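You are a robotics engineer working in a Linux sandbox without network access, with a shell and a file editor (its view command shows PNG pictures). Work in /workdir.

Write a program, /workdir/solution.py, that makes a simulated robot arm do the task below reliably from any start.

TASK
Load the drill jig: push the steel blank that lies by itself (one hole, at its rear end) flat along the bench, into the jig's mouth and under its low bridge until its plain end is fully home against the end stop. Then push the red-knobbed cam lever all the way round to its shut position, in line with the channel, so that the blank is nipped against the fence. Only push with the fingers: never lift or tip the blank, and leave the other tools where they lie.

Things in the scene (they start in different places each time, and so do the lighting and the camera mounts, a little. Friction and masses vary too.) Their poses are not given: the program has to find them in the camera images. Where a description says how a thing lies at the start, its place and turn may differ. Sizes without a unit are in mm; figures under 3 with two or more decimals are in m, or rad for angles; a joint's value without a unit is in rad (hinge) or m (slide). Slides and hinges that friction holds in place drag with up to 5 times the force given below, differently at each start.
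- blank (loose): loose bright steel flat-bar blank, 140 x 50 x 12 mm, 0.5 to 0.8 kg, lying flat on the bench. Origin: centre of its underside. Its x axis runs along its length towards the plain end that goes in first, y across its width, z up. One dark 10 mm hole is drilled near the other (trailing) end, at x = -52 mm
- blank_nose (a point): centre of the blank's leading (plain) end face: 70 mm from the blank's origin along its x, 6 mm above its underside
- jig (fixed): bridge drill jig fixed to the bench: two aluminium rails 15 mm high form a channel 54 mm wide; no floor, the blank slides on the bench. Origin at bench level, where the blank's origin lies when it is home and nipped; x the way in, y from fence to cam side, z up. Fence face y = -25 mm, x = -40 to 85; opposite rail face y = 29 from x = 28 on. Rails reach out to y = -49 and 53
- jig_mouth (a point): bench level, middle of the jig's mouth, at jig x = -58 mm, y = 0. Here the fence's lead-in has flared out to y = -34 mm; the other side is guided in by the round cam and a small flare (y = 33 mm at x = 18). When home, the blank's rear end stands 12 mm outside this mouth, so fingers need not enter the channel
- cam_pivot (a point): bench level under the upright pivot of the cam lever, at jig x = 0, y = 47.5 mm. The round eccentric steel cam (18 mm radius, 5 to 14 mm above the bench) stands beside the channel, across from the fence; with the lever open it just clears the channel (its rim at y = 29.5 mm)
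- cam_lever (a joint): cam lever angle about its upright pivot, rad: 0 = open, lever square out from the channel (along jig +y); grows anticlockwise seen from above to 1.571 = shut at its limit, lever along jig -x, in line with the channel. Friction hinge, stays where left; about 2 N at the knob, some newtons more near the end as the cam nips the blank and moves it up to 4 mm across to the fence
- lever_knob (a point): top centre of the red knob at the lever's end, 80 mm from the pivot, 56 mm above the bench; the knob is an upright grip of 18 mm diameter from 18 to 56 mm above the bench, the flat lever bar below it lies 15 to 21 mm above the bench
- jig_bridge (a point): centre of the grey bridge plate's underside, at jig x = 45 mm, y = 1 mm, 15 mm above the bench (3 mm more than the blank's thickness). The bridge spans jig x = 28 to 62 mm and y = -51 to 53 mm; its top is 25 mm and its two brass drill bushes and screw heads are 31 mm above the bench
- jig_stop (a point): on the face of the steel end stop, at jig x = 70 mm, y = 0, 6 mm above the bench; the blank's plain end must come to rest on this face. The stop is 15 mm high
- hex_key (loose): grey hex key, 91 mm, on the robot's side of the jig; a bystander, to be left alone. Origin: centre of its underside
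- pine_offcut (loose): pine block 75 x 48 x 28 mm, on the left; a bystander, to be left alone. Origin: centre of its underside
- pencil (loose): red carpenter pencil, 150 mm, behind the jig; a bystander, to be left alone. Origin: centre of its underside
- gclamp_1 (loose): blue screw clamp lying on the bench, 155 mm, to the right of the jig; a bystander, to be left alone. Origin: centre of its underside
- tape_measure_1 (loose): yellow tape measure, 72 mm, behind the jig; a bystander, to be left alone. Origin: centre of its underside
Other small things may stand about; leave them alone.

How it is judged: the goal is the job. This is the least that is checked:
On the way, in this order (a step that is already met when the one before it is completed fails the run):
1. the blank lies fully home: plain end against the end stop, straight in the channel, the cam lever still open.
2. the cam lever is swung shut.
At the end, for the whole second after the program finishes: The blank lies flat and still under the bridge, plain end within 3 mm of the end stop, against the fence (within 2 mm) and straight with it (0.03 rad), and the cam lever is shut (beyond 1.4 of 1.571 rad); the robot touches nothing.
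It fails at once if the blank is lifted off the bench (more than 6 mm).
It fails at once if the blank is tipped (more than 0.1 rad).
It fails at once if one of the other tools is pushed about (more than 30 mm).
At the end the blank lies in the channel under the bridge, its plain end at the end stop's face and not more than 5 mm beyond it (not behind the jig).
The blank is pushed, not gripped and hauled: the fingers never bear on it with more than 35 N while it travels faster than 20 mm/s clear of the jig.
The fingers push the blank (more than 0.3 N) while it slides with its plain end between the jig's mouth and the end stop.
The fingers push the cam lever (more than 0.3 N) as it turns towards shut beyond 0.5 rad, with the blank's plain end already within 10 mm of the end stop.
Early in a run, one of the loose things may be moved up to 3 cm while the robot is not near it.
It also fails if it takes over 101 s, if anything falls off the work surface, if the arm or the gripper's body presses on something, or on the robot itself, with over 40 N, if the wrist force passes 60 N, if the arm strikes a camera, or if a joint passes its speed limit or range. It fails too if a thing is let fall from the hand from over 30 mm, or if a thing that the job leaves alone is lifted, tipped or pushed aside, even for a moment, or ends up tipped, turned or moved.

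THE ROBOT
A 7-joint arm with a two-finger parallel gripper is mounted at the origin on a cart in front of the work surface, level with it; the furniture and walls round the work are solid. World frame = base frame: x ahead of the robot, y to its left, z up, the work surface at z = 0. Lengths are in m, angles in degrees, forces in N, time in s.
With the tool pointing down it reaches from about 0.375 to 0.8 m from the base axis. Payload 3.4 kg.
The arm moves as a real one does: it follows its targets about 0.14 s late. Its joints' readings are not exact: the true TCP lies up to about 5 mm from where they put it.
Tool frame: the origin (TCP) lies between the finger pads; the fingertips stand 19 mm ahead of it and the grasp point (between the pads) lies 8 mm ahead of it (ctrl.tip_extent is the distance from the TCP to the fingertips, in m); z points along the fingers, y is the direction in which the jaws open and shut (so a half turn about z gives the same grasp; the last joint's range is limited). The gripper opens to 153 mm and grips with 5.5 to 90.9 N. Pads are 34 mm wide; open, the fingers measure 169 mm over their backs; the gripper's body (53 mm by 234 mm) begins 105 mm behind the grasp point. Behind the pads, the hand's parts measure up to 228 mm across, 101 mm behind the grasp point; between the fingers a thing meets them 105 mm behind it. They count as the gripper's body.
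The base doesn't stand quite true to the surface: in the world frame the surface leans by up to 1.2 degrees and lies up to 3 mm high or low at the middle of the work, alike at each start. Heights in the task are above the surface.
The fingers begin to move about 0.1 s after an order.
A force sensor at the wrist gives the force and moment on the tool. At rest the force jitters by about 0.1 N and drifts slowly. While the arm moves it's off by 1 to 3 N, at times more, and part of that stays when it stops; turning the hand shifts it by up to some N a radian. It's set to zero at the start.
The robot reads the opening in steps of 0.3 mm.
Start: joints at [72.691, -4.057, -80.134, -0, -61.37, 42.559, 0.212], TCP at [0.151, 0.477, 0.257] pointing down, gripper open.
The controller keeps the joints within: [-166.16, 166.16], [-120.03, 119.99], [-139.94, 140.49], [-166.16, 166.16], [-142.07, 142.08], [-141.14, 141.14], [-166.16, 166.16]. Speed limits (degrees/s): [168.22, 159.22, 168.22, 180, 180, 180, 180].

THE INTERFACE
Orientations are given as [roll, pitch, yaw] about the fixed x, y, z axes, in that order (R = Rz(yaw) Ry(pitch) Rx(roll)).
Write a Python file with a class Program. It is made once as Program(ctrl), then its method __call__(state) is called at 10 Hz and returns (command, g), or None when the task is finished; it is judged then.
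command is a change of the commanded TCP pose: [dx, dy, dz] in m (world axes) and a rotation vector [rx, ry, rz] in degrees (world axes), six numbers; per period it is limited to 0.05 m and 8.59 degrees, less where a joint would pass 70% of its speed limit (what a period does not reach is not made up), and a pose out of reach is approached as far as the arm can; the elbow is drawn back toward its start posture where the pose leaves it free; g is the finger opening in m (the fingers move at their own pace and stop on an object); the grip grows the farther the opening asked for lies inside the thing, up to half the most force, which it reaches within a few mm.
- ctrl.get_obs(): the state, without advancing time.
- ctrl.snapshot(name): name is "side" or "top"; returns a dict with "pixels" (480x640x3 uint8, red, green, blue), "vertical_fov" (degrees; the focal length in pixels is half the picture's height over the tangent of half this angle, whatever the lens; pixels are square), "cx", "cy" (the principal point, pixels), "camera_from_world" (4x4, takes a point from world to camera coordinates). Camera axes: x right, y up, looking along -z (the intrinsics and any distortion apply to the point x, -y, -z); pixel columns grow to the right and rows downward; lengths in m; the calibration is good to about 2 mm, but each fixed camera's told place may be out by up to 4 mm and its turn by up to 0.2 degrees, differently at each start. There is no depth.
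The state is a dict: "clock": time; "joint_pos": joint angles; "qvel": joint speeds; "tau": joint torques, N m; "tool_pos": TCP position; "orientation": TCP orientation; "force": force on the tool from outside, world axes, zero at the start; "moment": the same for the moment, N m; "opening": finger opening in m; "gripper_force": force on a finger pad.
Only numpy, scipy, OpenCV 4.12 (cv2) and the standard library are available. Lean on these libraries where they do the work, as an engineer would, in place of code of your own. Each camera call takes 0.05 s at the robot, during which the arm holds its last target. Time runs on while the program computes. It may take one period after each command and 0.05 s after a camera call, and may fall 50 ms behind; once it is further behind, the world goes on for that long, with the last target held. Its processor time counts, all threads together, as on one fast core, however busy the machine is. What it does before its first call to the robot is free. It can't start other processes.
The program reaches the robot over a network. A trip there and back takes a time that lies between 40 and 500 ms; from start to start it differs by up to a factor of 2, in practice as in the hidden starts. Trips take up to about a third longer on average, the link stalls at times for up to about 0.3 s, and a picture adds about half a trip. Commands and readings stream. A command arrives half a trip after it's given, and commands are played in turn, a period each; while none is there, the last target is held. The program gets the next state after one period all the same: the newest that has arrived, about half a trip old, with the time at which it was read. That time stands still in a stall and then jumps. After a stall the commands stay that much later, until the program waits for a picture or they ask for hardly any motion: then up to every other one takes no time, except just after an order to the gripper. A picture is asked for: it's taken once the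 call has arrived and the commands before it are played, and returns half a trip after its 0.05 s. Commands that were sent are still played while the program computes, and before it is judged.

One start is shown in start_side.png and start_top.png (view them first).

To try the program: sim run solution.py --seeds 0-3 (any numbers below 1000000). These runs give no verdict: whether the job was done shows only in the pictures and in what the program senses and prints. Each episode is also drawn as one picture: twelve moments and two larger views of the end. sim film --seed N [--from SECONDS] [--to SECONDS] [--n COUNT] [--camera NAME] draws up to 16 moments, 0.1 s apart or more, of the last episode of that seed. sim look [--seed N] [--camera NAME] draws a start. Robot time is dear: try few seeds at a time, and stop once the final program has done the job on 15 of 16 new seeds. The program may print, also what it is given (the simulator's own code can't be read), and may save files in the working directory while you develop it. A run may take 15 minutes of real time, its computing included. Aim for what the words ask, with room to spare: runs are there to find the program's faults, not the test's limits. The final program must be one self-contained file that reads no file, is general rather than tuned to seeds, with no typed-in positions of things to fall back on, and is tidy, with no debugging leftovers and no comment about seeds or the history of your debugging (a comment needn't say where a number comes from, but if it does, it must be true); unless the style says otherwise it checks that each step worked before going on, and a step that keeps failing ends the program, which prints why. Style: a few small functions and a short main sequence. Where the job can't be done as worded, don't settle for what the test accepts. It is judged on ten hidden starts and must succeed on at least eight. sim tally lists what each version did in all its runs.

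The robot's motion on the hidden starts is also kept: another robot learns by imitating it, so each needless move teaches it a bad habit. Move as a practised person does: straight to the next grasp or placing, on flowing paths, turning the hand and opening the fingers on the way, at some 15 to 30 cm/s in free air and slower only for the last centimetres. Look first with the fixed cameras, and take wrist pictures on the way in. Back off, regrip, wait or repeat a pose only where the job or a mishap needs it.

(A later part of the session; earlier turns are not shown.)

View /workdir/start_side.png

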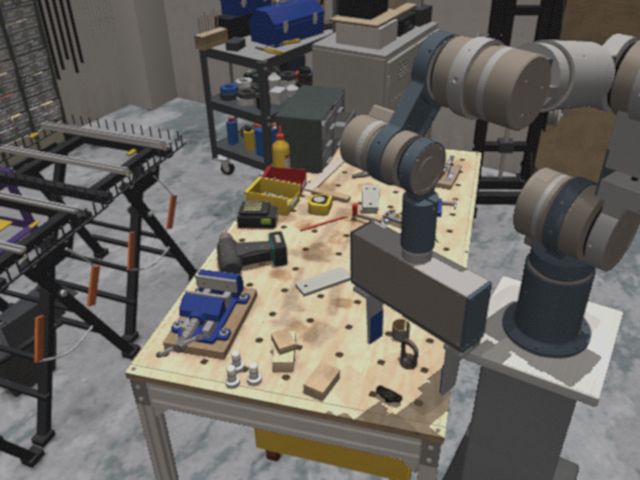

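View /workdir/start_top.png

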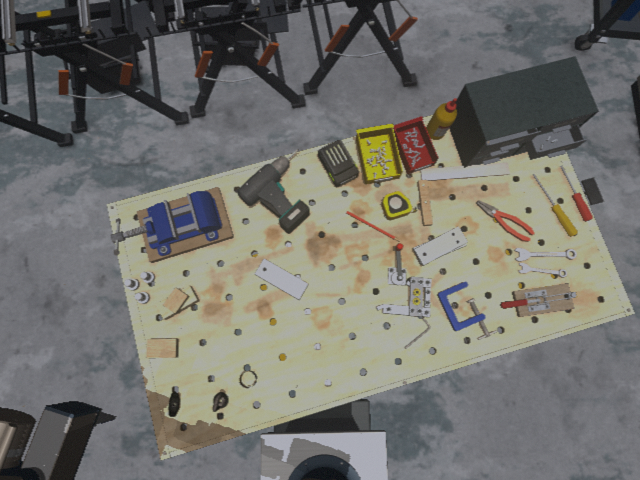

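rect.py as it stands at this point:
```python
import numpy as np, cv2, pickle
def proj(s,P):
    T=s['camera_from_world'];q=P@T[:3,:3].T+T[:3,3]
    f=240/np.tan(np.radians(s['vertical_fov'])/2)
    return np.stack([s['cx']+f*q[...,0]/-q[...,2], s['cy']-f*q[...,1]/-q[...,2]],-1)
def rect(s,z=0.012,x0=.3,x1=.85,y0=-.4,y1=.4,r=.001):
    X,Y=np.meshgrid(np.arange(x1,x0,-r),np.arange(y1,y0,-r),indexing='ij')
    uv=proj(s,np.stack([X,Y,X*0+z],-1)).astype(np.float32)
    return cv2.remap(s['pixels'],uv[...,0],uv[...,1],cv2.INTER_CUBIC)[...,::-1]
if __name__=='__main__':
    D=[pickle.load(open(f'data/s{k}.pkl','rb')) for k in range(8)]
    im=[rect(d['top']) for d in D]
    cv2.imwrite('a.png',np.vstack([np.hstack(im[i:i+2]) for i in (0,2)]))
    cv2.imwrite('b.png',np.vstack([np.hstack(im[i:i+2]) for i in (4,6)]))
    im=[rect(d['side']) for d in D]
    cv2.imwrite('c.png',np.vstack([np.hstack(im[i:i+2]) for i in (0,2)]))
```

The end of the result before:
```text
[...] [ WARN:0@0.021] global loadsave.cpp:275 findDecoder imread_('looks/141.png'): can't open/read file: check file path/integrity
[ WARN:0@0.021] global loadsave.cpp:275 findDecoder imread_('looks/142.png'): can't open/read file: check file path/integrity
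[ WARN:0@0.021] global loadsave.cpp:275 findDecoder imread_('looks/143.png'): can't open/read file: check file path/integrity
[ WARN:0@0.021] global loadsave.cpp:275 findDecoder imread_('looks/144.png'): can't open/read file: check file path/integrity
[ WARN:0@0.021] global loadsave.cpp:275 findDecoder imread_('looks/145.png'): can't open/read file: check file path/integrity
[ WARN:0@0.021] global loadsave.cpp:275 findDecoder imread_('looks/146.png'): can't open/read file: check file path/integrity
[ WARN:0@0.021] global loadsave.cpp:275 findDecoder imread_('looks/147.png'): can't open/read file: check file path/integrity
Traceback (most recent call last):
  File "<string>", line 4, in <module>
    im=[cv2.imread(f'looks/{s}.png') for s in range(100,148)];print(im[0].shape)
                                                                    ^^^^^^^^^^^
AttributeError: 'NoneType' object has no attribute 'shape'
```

```bash
cd /workdir; ls pics | wc -l; for s in $(seq 100 147); do cp pics/look_$((s-98)).png looks/$s.png; done; python3 -c "
import cv2,numpy as np,pickle
from rect import *
im=[cv2.imread(f'looks/{s}.png') for s in range(100,148)];print(im[0].shape)
im=[i[180:370,210:490] for i in im]
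cv2.imwrite('a.png',np.vstack([np.hstack(im[i:i+6]) for i in range(0,48,6)]))
D=[pickle.load(open(f'data/s{k}.pkl','rb')) for k in range(8)]
c=[(.565,-.12),(.47,-.14),(.465,-.195),(.465,-.225),(.56,-.085),(.46,-.2),(.49,-.11),(.46,-.07)]
im=[rect(d['top'],.015,x-.1,x+.15,y-.1,y+.1,.0004)[:620,:499] for d,(x,y) in zip(D,c)]
cv2.imwrite('b.png',np.vstack([np.hstack(im[i:i+4]) for i in (0,4)]))
" 2>&1 | tail -5
```

View /workdir/a.png

View /workdir/b.png

```text
49
(480, 640, 3)
```

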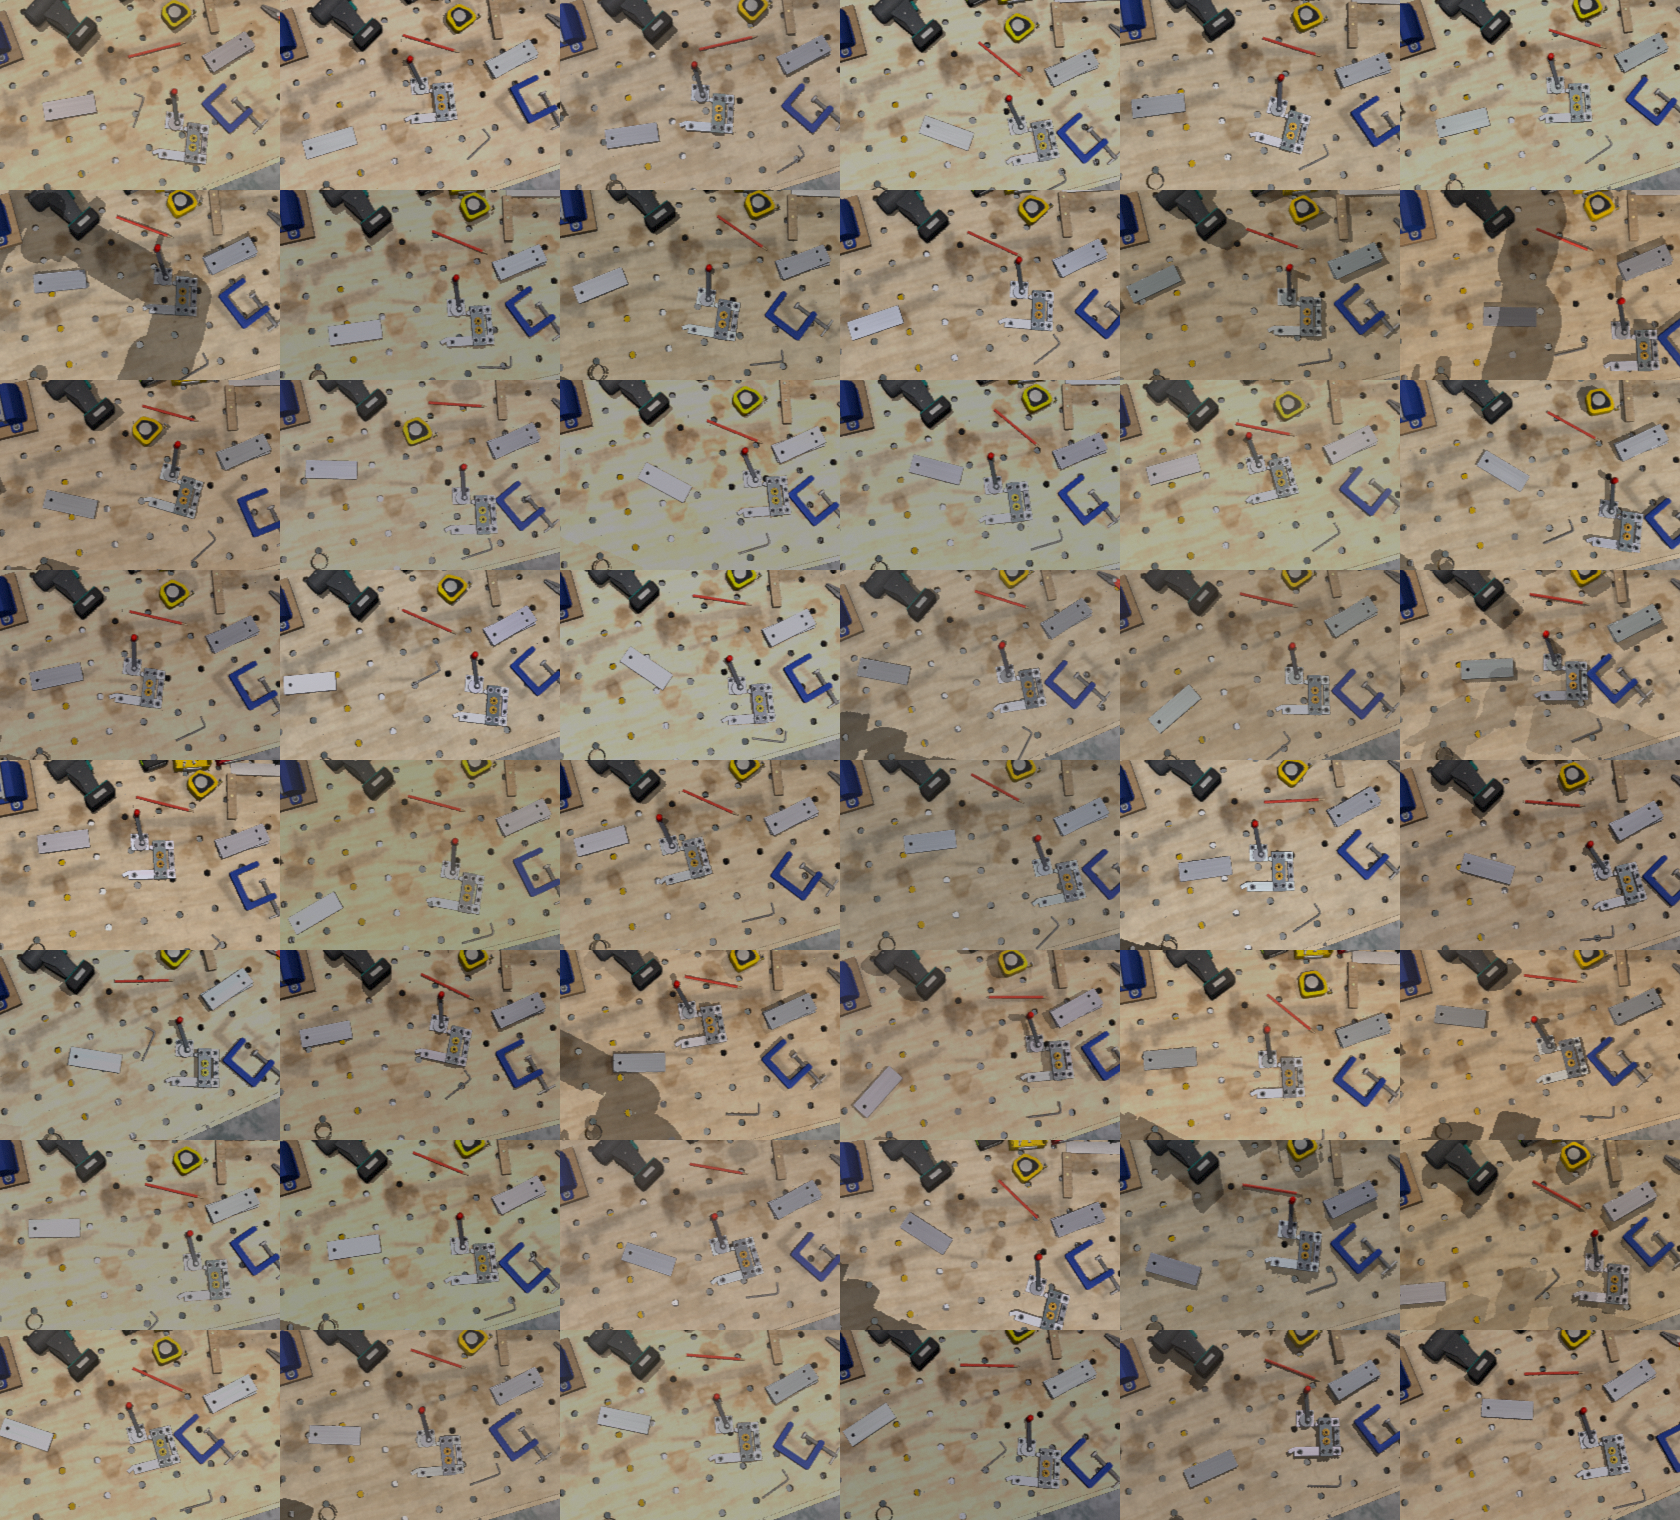

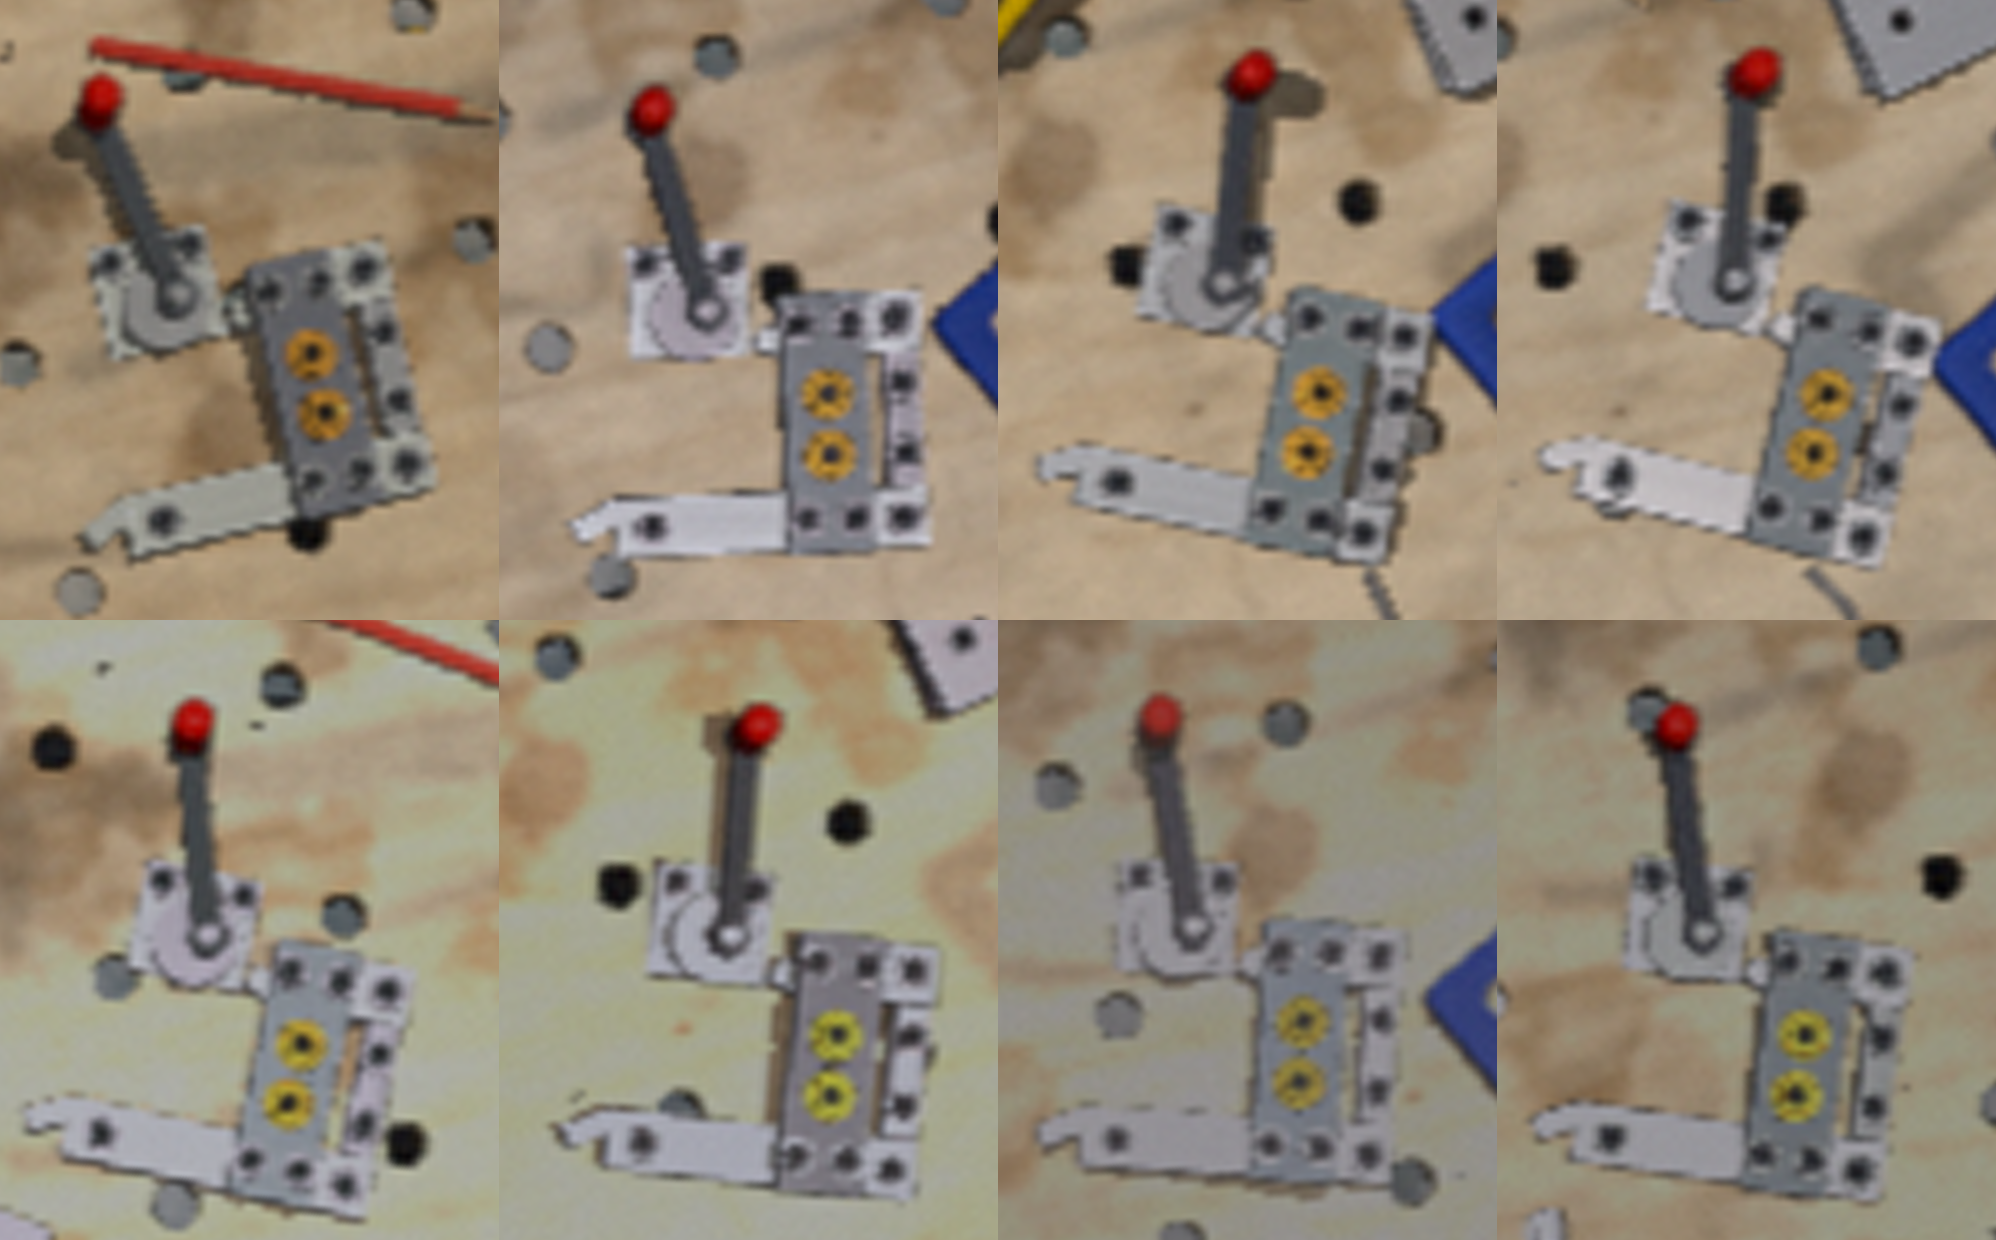

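```bash
cd /workdir; python3 -c "
import cv2,numpy as np
im=[cv2.imread(f'looks/{s}.png') for s in (100,111,119,130,145,133,141,112,117)]
im=[cv2.resize(i[200:390,180:480],None,fx=2.2,fy=2.2,interpolation=cv2.INTER_CUBIC) for i in im]
cv2.imwrite('a.png',np.vstack([np.hstack(im[i:i+3]) for i in range(0,9,3)]))
"
```

View /workdir/a.png

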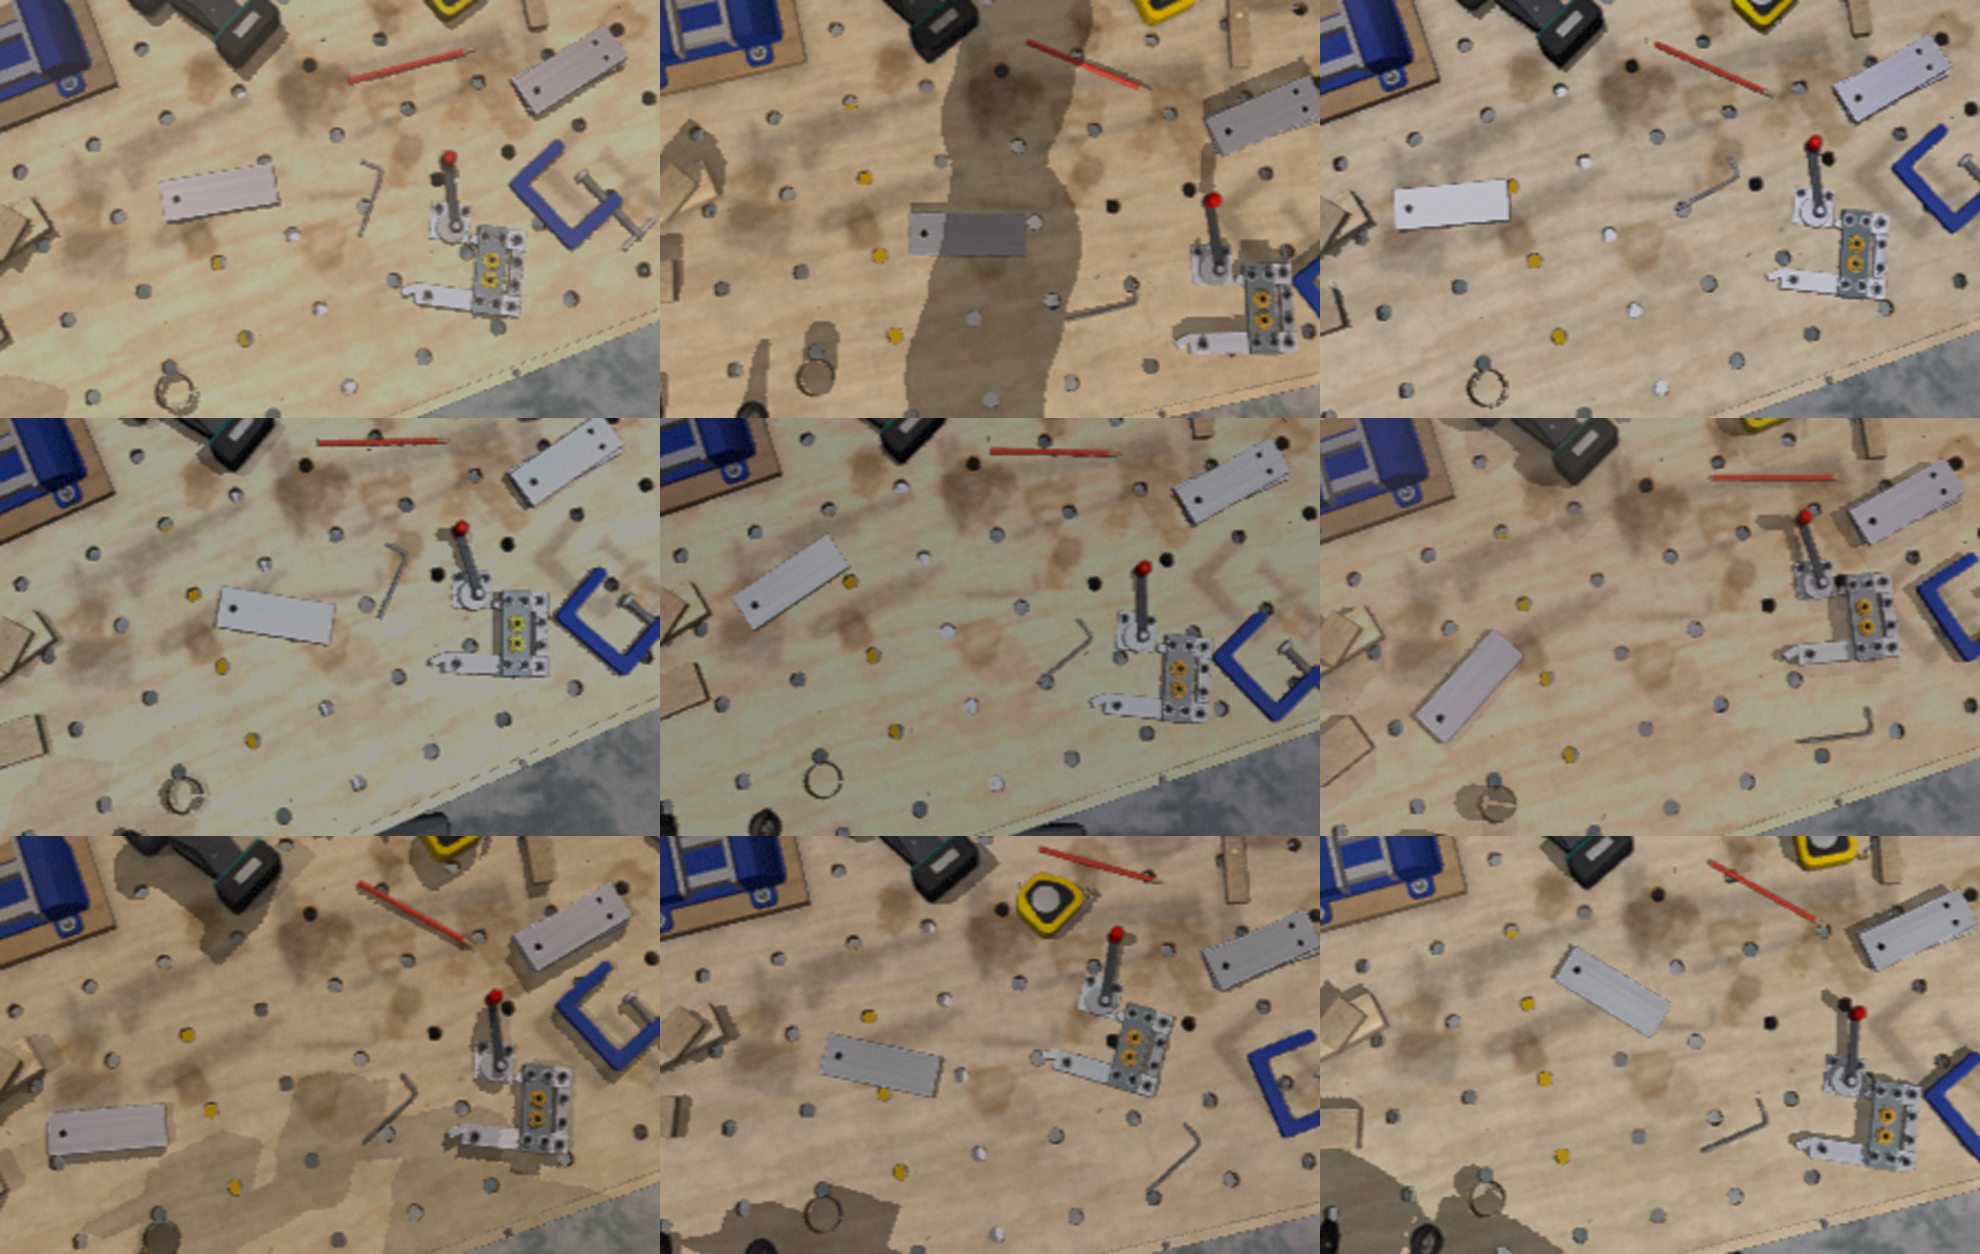

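```bash
cd /workdir; cat > meas.py <<'E'
import cv2,numpy as np,pickle
from rect import *
from scipy.optimize import minimize, least_squares
from scipy.ndimage import map_coordinates
D=[pickle.load(open(f'data/s{k}.pkl','rb'))['top'] for k in range(8)]
c=[(.565,-.12),(.47,-.14),(.465,-.195),(.465,-.225),(.56,-.085),(.46,-.2),(.49,-.11),(.46,-.07)]
# bush mid px, fence screw px in b.png tile
init=[((318,383),(163,520)),((330,424),(153,526)),((316,422),(119,482)),((322,422),(121,474)),((294,453),(101,514)),((333,445),(143,520)),((303,431),(118,519)),((302,444),(113,517))]
M=np.array([[-25,-37,16],[76,-37,16],[76,41,16],[35,-38,30],[55,-38,30],[35,41,30],[55,41,30],[45,-12,31],[45,12,31],[77,-13,16],[77,15,16],[-24,68,5],[10,68,5]])*1e-3
def W(p,M):
    c,s=np.cos(p[2]),np.sin(p[2]);return np.stack([p[0]+c*M[...,0]-s*M[...,1],p[1]+s*M[...,0]+c*M[...,1],M[...,2]],-1)
R=[];P=[]
for d,(x,y),(b,f) in zip(D,c,init):
    g=np.log(d['pixels'].astype(np.float32).mean(2)+10);r=cv2.GaussianBlur(g,(0,0),2.2)-cv2.GaussianBlur(g,(0,0),.9);R.append(r)
    w=lambda p:np.array([x+.15-p[1]*.0004,y+.1-p[0]*.0004])
    v=w(b)-w(f);th=np.arctan2(v[1],v[0])-np.arctan2(37,70)
    P.append([*(w(b)-.045*np.array([np.cos(th),np.sin(th)])),th])
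def val(k,p,M):
    uv=proj(D[k],W(p,M));return map_coordinates(R[k],[uv[...,1],uv[...,0]],order=3)
for it in range(3):
    for k in range(8):
        P[k]=P[k]+minimize(lambda e:-val(k,P[k]+e*[.001,.001,.01],M).sum(),np.zeros(3),method='Powell').x*[.001,.001,.01] if 0 else P[k]+minimize(lambda e:-val(k,P[k]+e*[.001,.001,.01],M).sum(),np.zeros(3)).x*[.001,.001,.01]
    for i in range(len(M)):
        M[i,:2]+=minimize(lambda e:-sum(val(k,P[k],M[i:i+1]+[e[0]*.001,e[1]*.001,0]).sum() for k in range(8)),np.zeros(2)).x*.001
print(np.round(M*1e3,1));print(np.round(P,4)); print(np.round([val(k,P[k],M) for k in range(8)],2))
Y,X=np.mgrid[.14:-.07:-.00025,-.08:.11:.00025];out=[]
for z in (.015,.028):
    acc=0
    for k in range(8):
        uv=proj(D[k],W(P[k],np.stack([X,Y,X*0+z],-1))).astype(np.float32)
        acc=acc+cv2.remap(D[k]['pixels'],uv[...,0],uv[...,1],cv2.INTER_CUBIC)[...,::-1]/8*1.4
    im=np.clip(acc,0,255).astype(np.uint8).copy()
    px=lambda x,y:(int((x+80)*4),int((140-y)*4))
    for a,b in [((-40,-25),(85,-25)),((-40,-49),(85,-49)),((28,29),(85,29)),((28,53),(85,53)),((28,-51),(28,53)),((62,-51),(62,53)),((70,-25),(70,29)),((-58,-34),(-40,-25))]: cv2.line(im,px(*a),px(*b),(0,255,0))
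    cv2.circle(im,px(0,47.5),4,(0,0,255));out.append(im)
cv2.imwrite('a.png',np.hstack(out))
E
python3 meas.py
cat > feat.py <<'E'
import cv2,numpy as np,pickle
from rect import *
d=pickle.load(open('data/s1.pkl','rb'))['top'];rows=[]
for s in (106,111,119,123,127,141):
    d['pixels']=cv2.imread(f'looks/{s}.png')[...,::-1].copy()
    im=rect(d,.01,.28,.8,-.4,.5,.002)[:260,:450];f=im.astype(np.float32)+3
    ch=np.log(f[...,0]/f[...,1:].mean(2));ch-=np.median(ch)
    g=np.log(f.mean(2));bh=cv2.morphologyEx(g,cv2.MORPH_BLACKHAT,cv2.getStructuringElement(cv2.MORPH_ELLIPSE,(7,7)))
    gs=cv2.GaussianBlur(g,(0,0),.8);gr=np.hypot(cv2.Sobel(gs,-1,1,0),cv2.Sobel(gs,-1,0,1))/8
    v=lambda a:cv2.cvtColor(np.clip(a,0,255).astype(np.uint8),cv2.COLOR_GRAY2BGR)
    rows.append(np.hstack([im,v(100+ch*400),v(bh*600),v(gr*2500)]))
cv2.imwrite('b.png',np.vstack(rows))
E
python3 feat.py
```

View /workdir/a.png

View /workdir/b.png

```text
[[-25. -37.  16.]
 [ 76. -37.  16.]
 [ 76.  41.  16.]
 [ 35. -38.  30.]
 [ 54. -38.  30.]
 [ 35.  40.  30.]
 [ 55.  41.  30.]
 [ 45. -12.  31.]
 [ 45.  11.  31.]
 [ 76. -13.  16.]
 [ 77.  15.  16.]
 [-24.  68.   5.]
 [ 10.  68.   5.]]
[[ 0.5512 -0.1035 -1.3332]
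 [ 0.4488 -0.127  -1.5342]
 [ 0.4547 -0.1762 -1.7614]
 [ 0.4566 -0.21   -1.8039]
 [ 0.5369 -0.0583 -1.7509]
 [ 0.437  -0.1885 -1.6811]
 [ 0.4695 -0.0862 -1.613 ]
 [ 0.4377 -0.0461 -1.6884]]
[[0.3  0.15 0.35 0.1  0.2  0.15 0.12 0.16 0.22 0.34 0.31 0.37 0.32]
 [0.41 0.41 0.29 0.25 0.41 0.25 0.21 0.22 0.21 0.46 0.34 0.38 0.35]
 [0.48 0.21 0.42 0.42 0.38 0.38 0.28 0.28 0.37 0.4  0.41 0.41 0.34]
 [0.3  0.18 0.39 0.16 0.35 0.26 0.21 0.18 0.27 0.42 0.4  0.48 0.3 ]
 [0.43 0.1  0.43 0.32 0.34 0.27 0.19 0.26 0.39 0.32 0.38 0.23 0.21]
 [0.31 0.24 0.31 0.16 0.32 0.16 0.21 0.17 0.22 0.42 0.33 0.4  0.3 ]
 [0.26 0.15 0.31 0.21 0.26 0.2  0.19 0.18 0.22 0.3  0.3  0.25 0.23]
 [0.49 0.26 0.46 0.31 0.39 0.29 0.31 0.28 0.32 0.43 0.44 0.26 0.35]]
```

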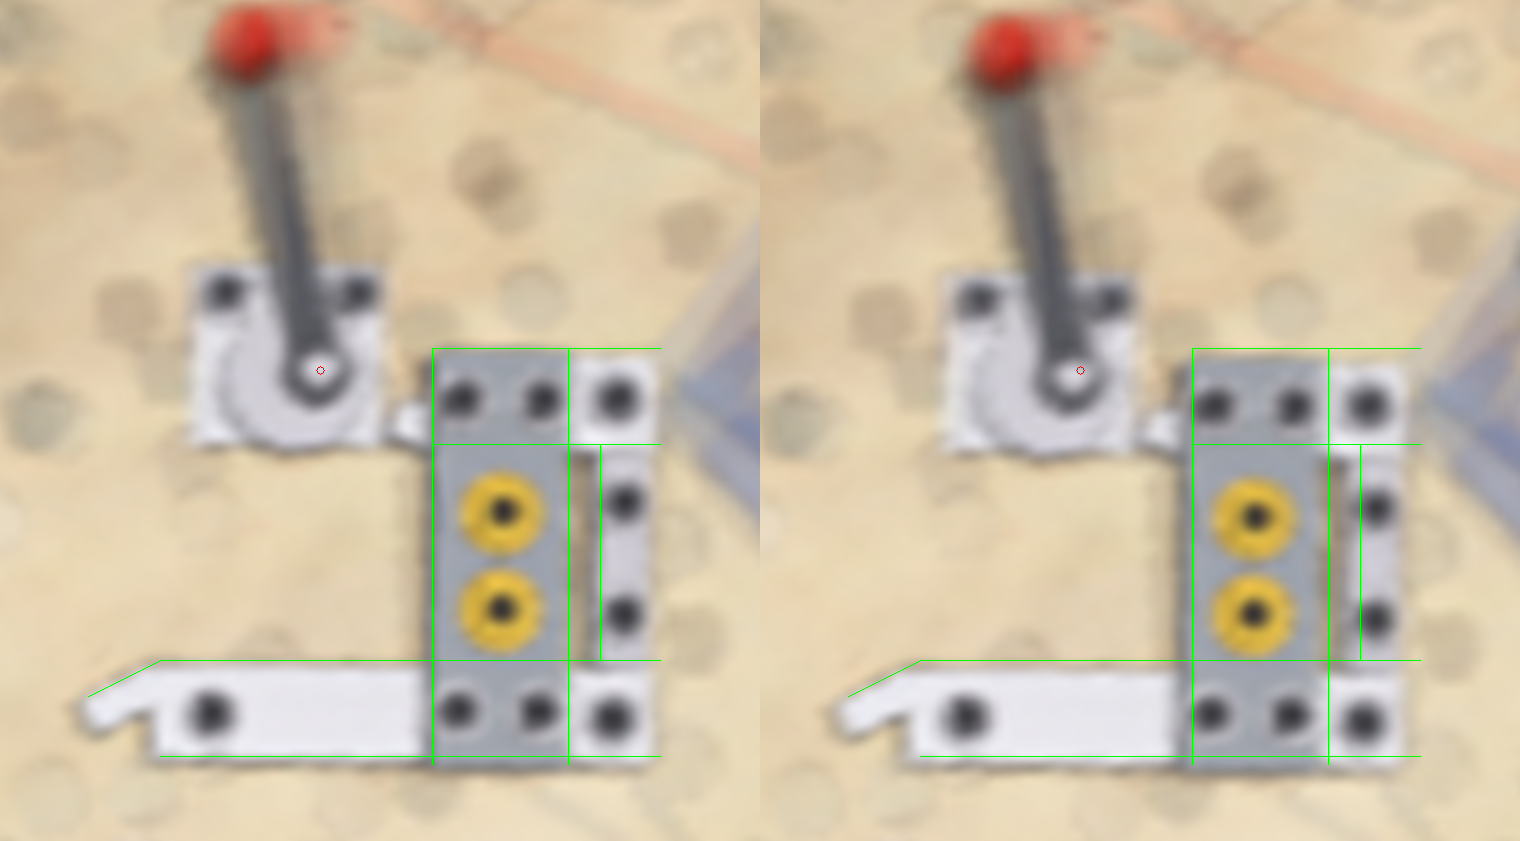

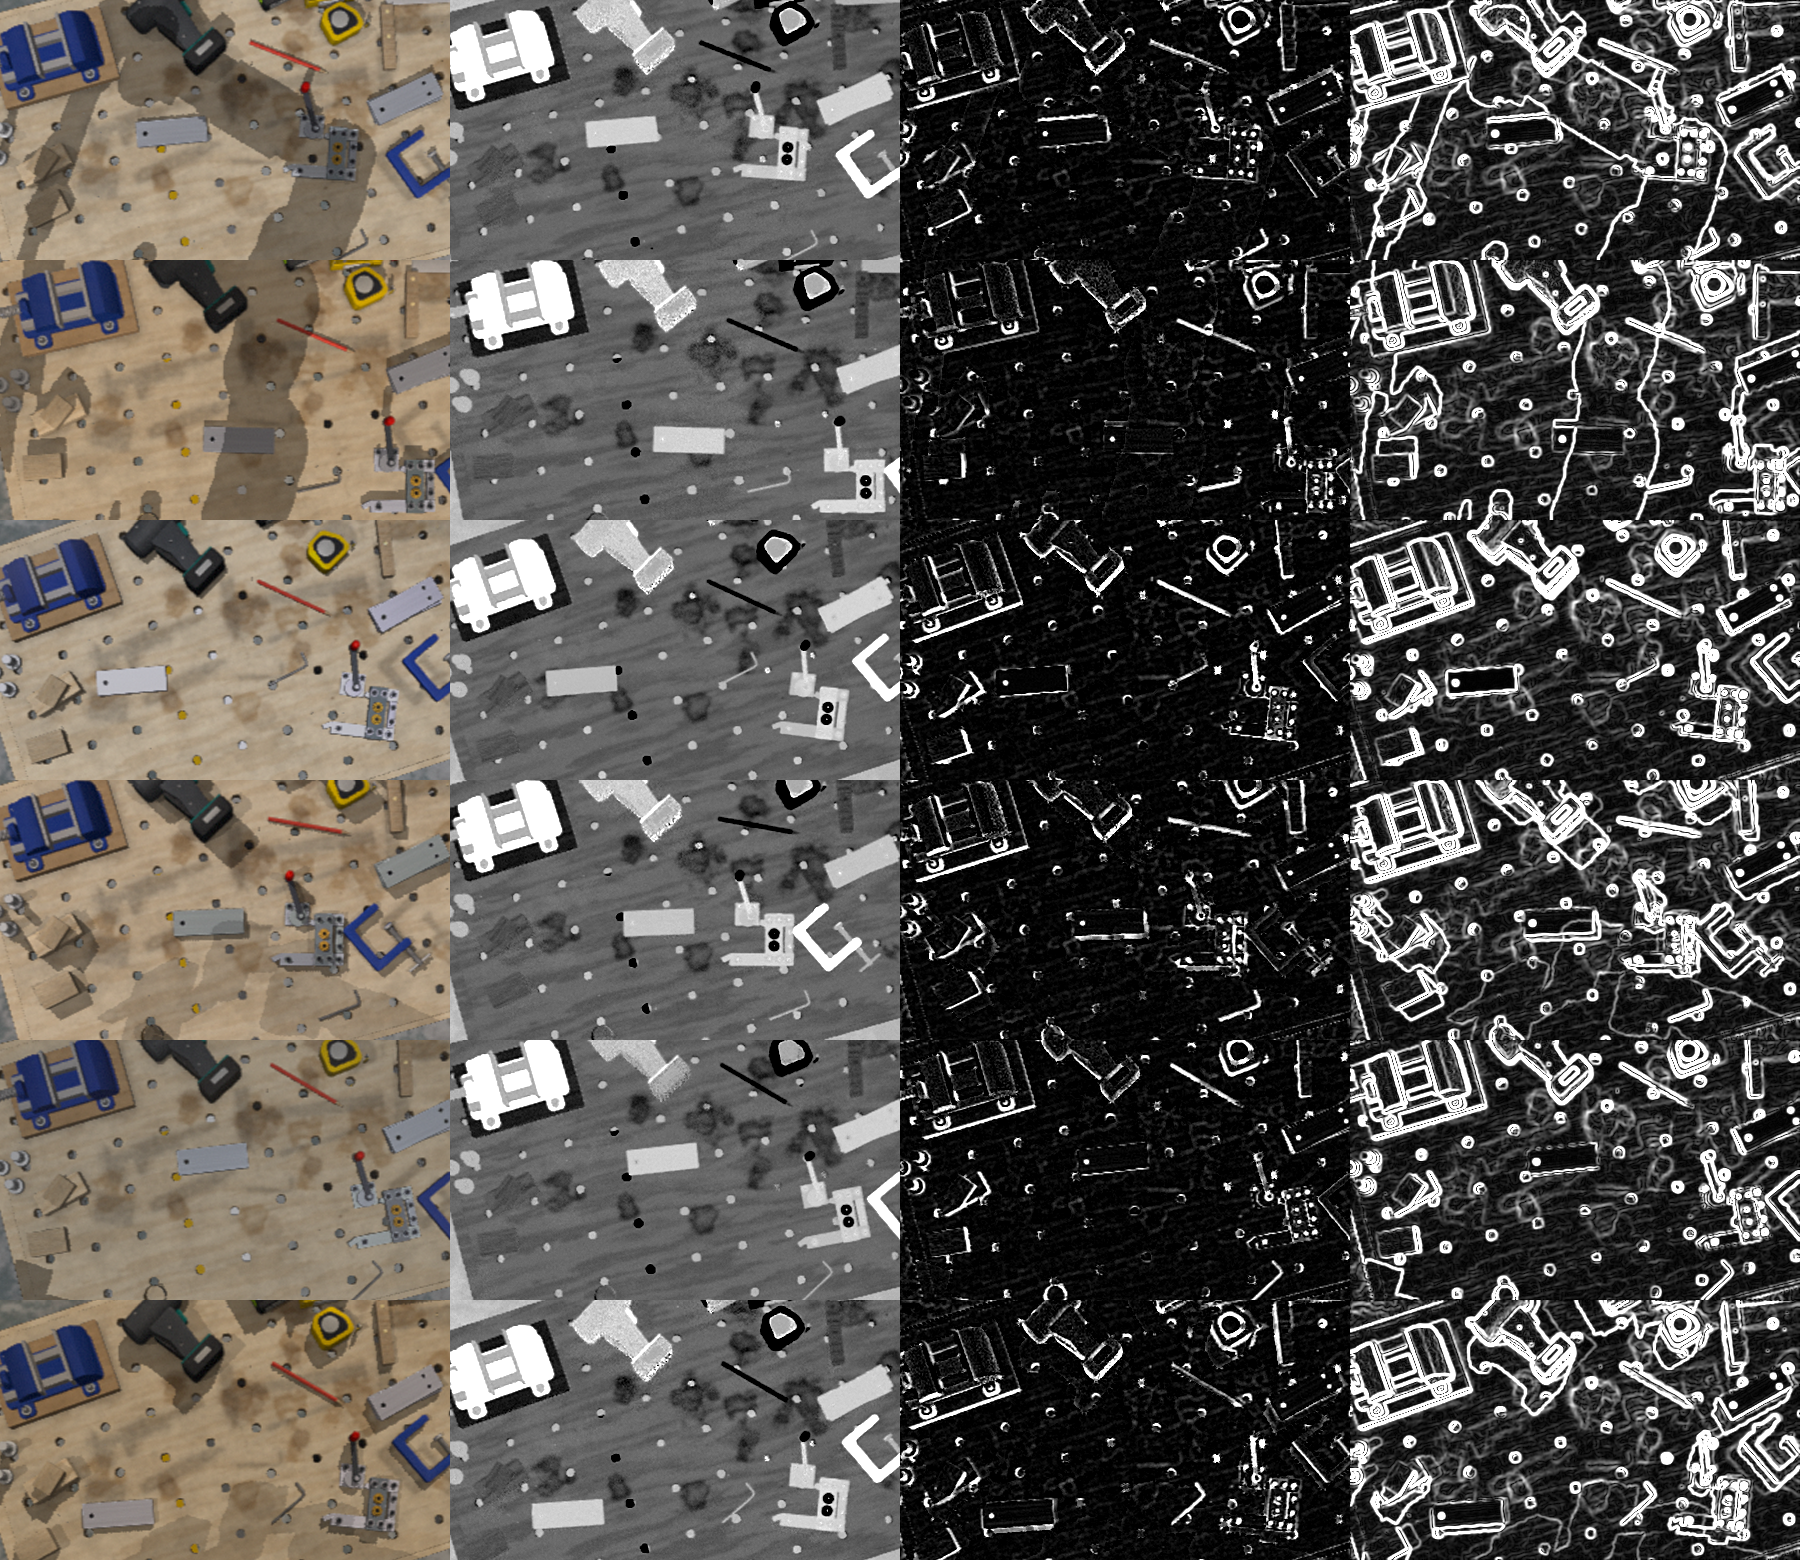

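```bash
cd /workdir; sed -i "s/g=np.log(d\['pixels'\].astype(np.float32)/g=np.log(d['pixels'].astype(np.float64)/" meas.py; python3 meas.py | head -22
mkdir -p p2; cat > probe2.py <<'E'
import numpy as np, pickle, os, time
from scipy.spatial.transform import Rotation as Ro
class Program:
    def __init__(s, ctrl):
        s.c=ctrl; s.st=ctrl.get_obs(); s.p=s.st['tool_pos'].copy(); s.R=Ro.from_euler('xyz',s.st['orientation'],degrees=True)
        s.g=.153; s.log=[]; s.pics=[]; s.gen=s.main(); s.tag=''
    def to(s,p,R):
        d=np.r_[p-s.p,(R*s.R.inv()).as_rotvec(degrees=True)]; s.p=np.array(p,float); s.R=R; return d,s.g
    def move(s,p,yaw,v=.25):
        p=np.array(p,float);p0=s.p.copy();R0=s.R;rv=(Ro.from_euler('xyz',[180,0,yaw],degrees=True)*R0.inv()).as_rotvec()
        n=int(max(np.linalg.norm(p-p0)/v,np.linalg.norm(rv)/1.2)*15)+2
        for i in range(1,n+1):
            u=i/n;u=u*u*(3-2*u); yield s.to(p0+u*(p-p0),Ro.from_rotvec(u*rv)*R0)
    def wait(s,n):
        for i in range(n): yield s.to(s.p,s.R)
    def pic(s):
        yield from s.wait(4)
        s.pics.append(({n:s.c.snapshot(n) for n in('top','side')},s.c.get_obs()))
    def main(s):
        s.g=.03
        yield from s.move([.15,.7,.35],-120); yield from s.pic()
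        yield from s.move([.15,.7,.35],-210); yield from s.pic()
        yield from s.move([.39,.25,.15],-90)
        for i,(x,y) in enumerate([(.39,.25),(.60,.31),(.59,.03),(.40,0)]):
            yield from s.move([x,y,.09],-90); yield from s.move([x,y,.034],-90); yield from s.pic()
            f0=s.st['force'][2]; s.tag=f't{i}'
            while s.st['force'][2]-f0<3 and s.p[2]>0: yield s.to(s.p-[0,0,.0007],s.R)
            yield from s.wait(5); s.tag=''
            yield from s.move([x,y,.09],-90)
    def __call__(s,st):
        s.st=st; s.log.append((s.tag,s.p.copy(),st)); r=next(s.gen,None)
        if r is None:
            k=int(time.time()*1000)%10**7; pickle.dump((s.log,s.pics),open(f'/workdir/p2/{k}.pkl','wb')); print(k)
        return r
E
sim run probe2.py --seeds 2-3
```

```text
[[-24.8 -38.3  16. ]
 [ 75.3 -37.9  16. ]
 [ 75.1  42.2  16. ]
 [ 34.7 -37.5  30. ]
 [ 54.7 -37.4  30. ]
 [ 34.1  39.3  30. ]
 [ 54.5  39.6  30. ]
 [ 44.8 -12.4  31. ]
 [ 44.8  11.8  31. ]
 [ 77.7 -11.9  16. ]
 [ 77.5  16.3  16. ]
 [-22.3  68.5   5. ]
 [ 11.2  68.8   5. ]]
[[ 0.5499 -0.1011 -1.3523]
 [ 0.4481 -0.1247 -1.5338]
 [ 0.4547 -0.1753 -1.781 ]
 [ 0.4563 -0.2077 -1.8245]
 [ 0.5366 -0.0576 -1.7874]
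 [ 0.4364 -0.186  -1.6858]
 [ 0.469  -0.0849 -1.6368]
 [ 0.4378 -0.0451 -1.712 ]]
[[0.49 0.46 0.47 0.27 0.35 0.3  0.32 0.35 0.33 0.39 0.36 0.37 0.32]
seed 2: ran (35.15 s)
  peaks (forces smoothed over 0.04 s; joint_speed as a share of its limit): {'wrist_N': 50.31, 'joint_speed': 0.4}
  printed:
    6304419
seed 3: ran (34.03 s)
  peaks (forces smoothed over 0.04 s; joint_speed as a share of its limit): {'wrist_N': 32.98, 'joint_speed': 0.4}
  printed:
    6292997
seed 2 drawn, picture: /workdir/pics/film_10_2.png
seed 3 drawn, picture: /workdir/pics/film_10_3.png
2 run
```

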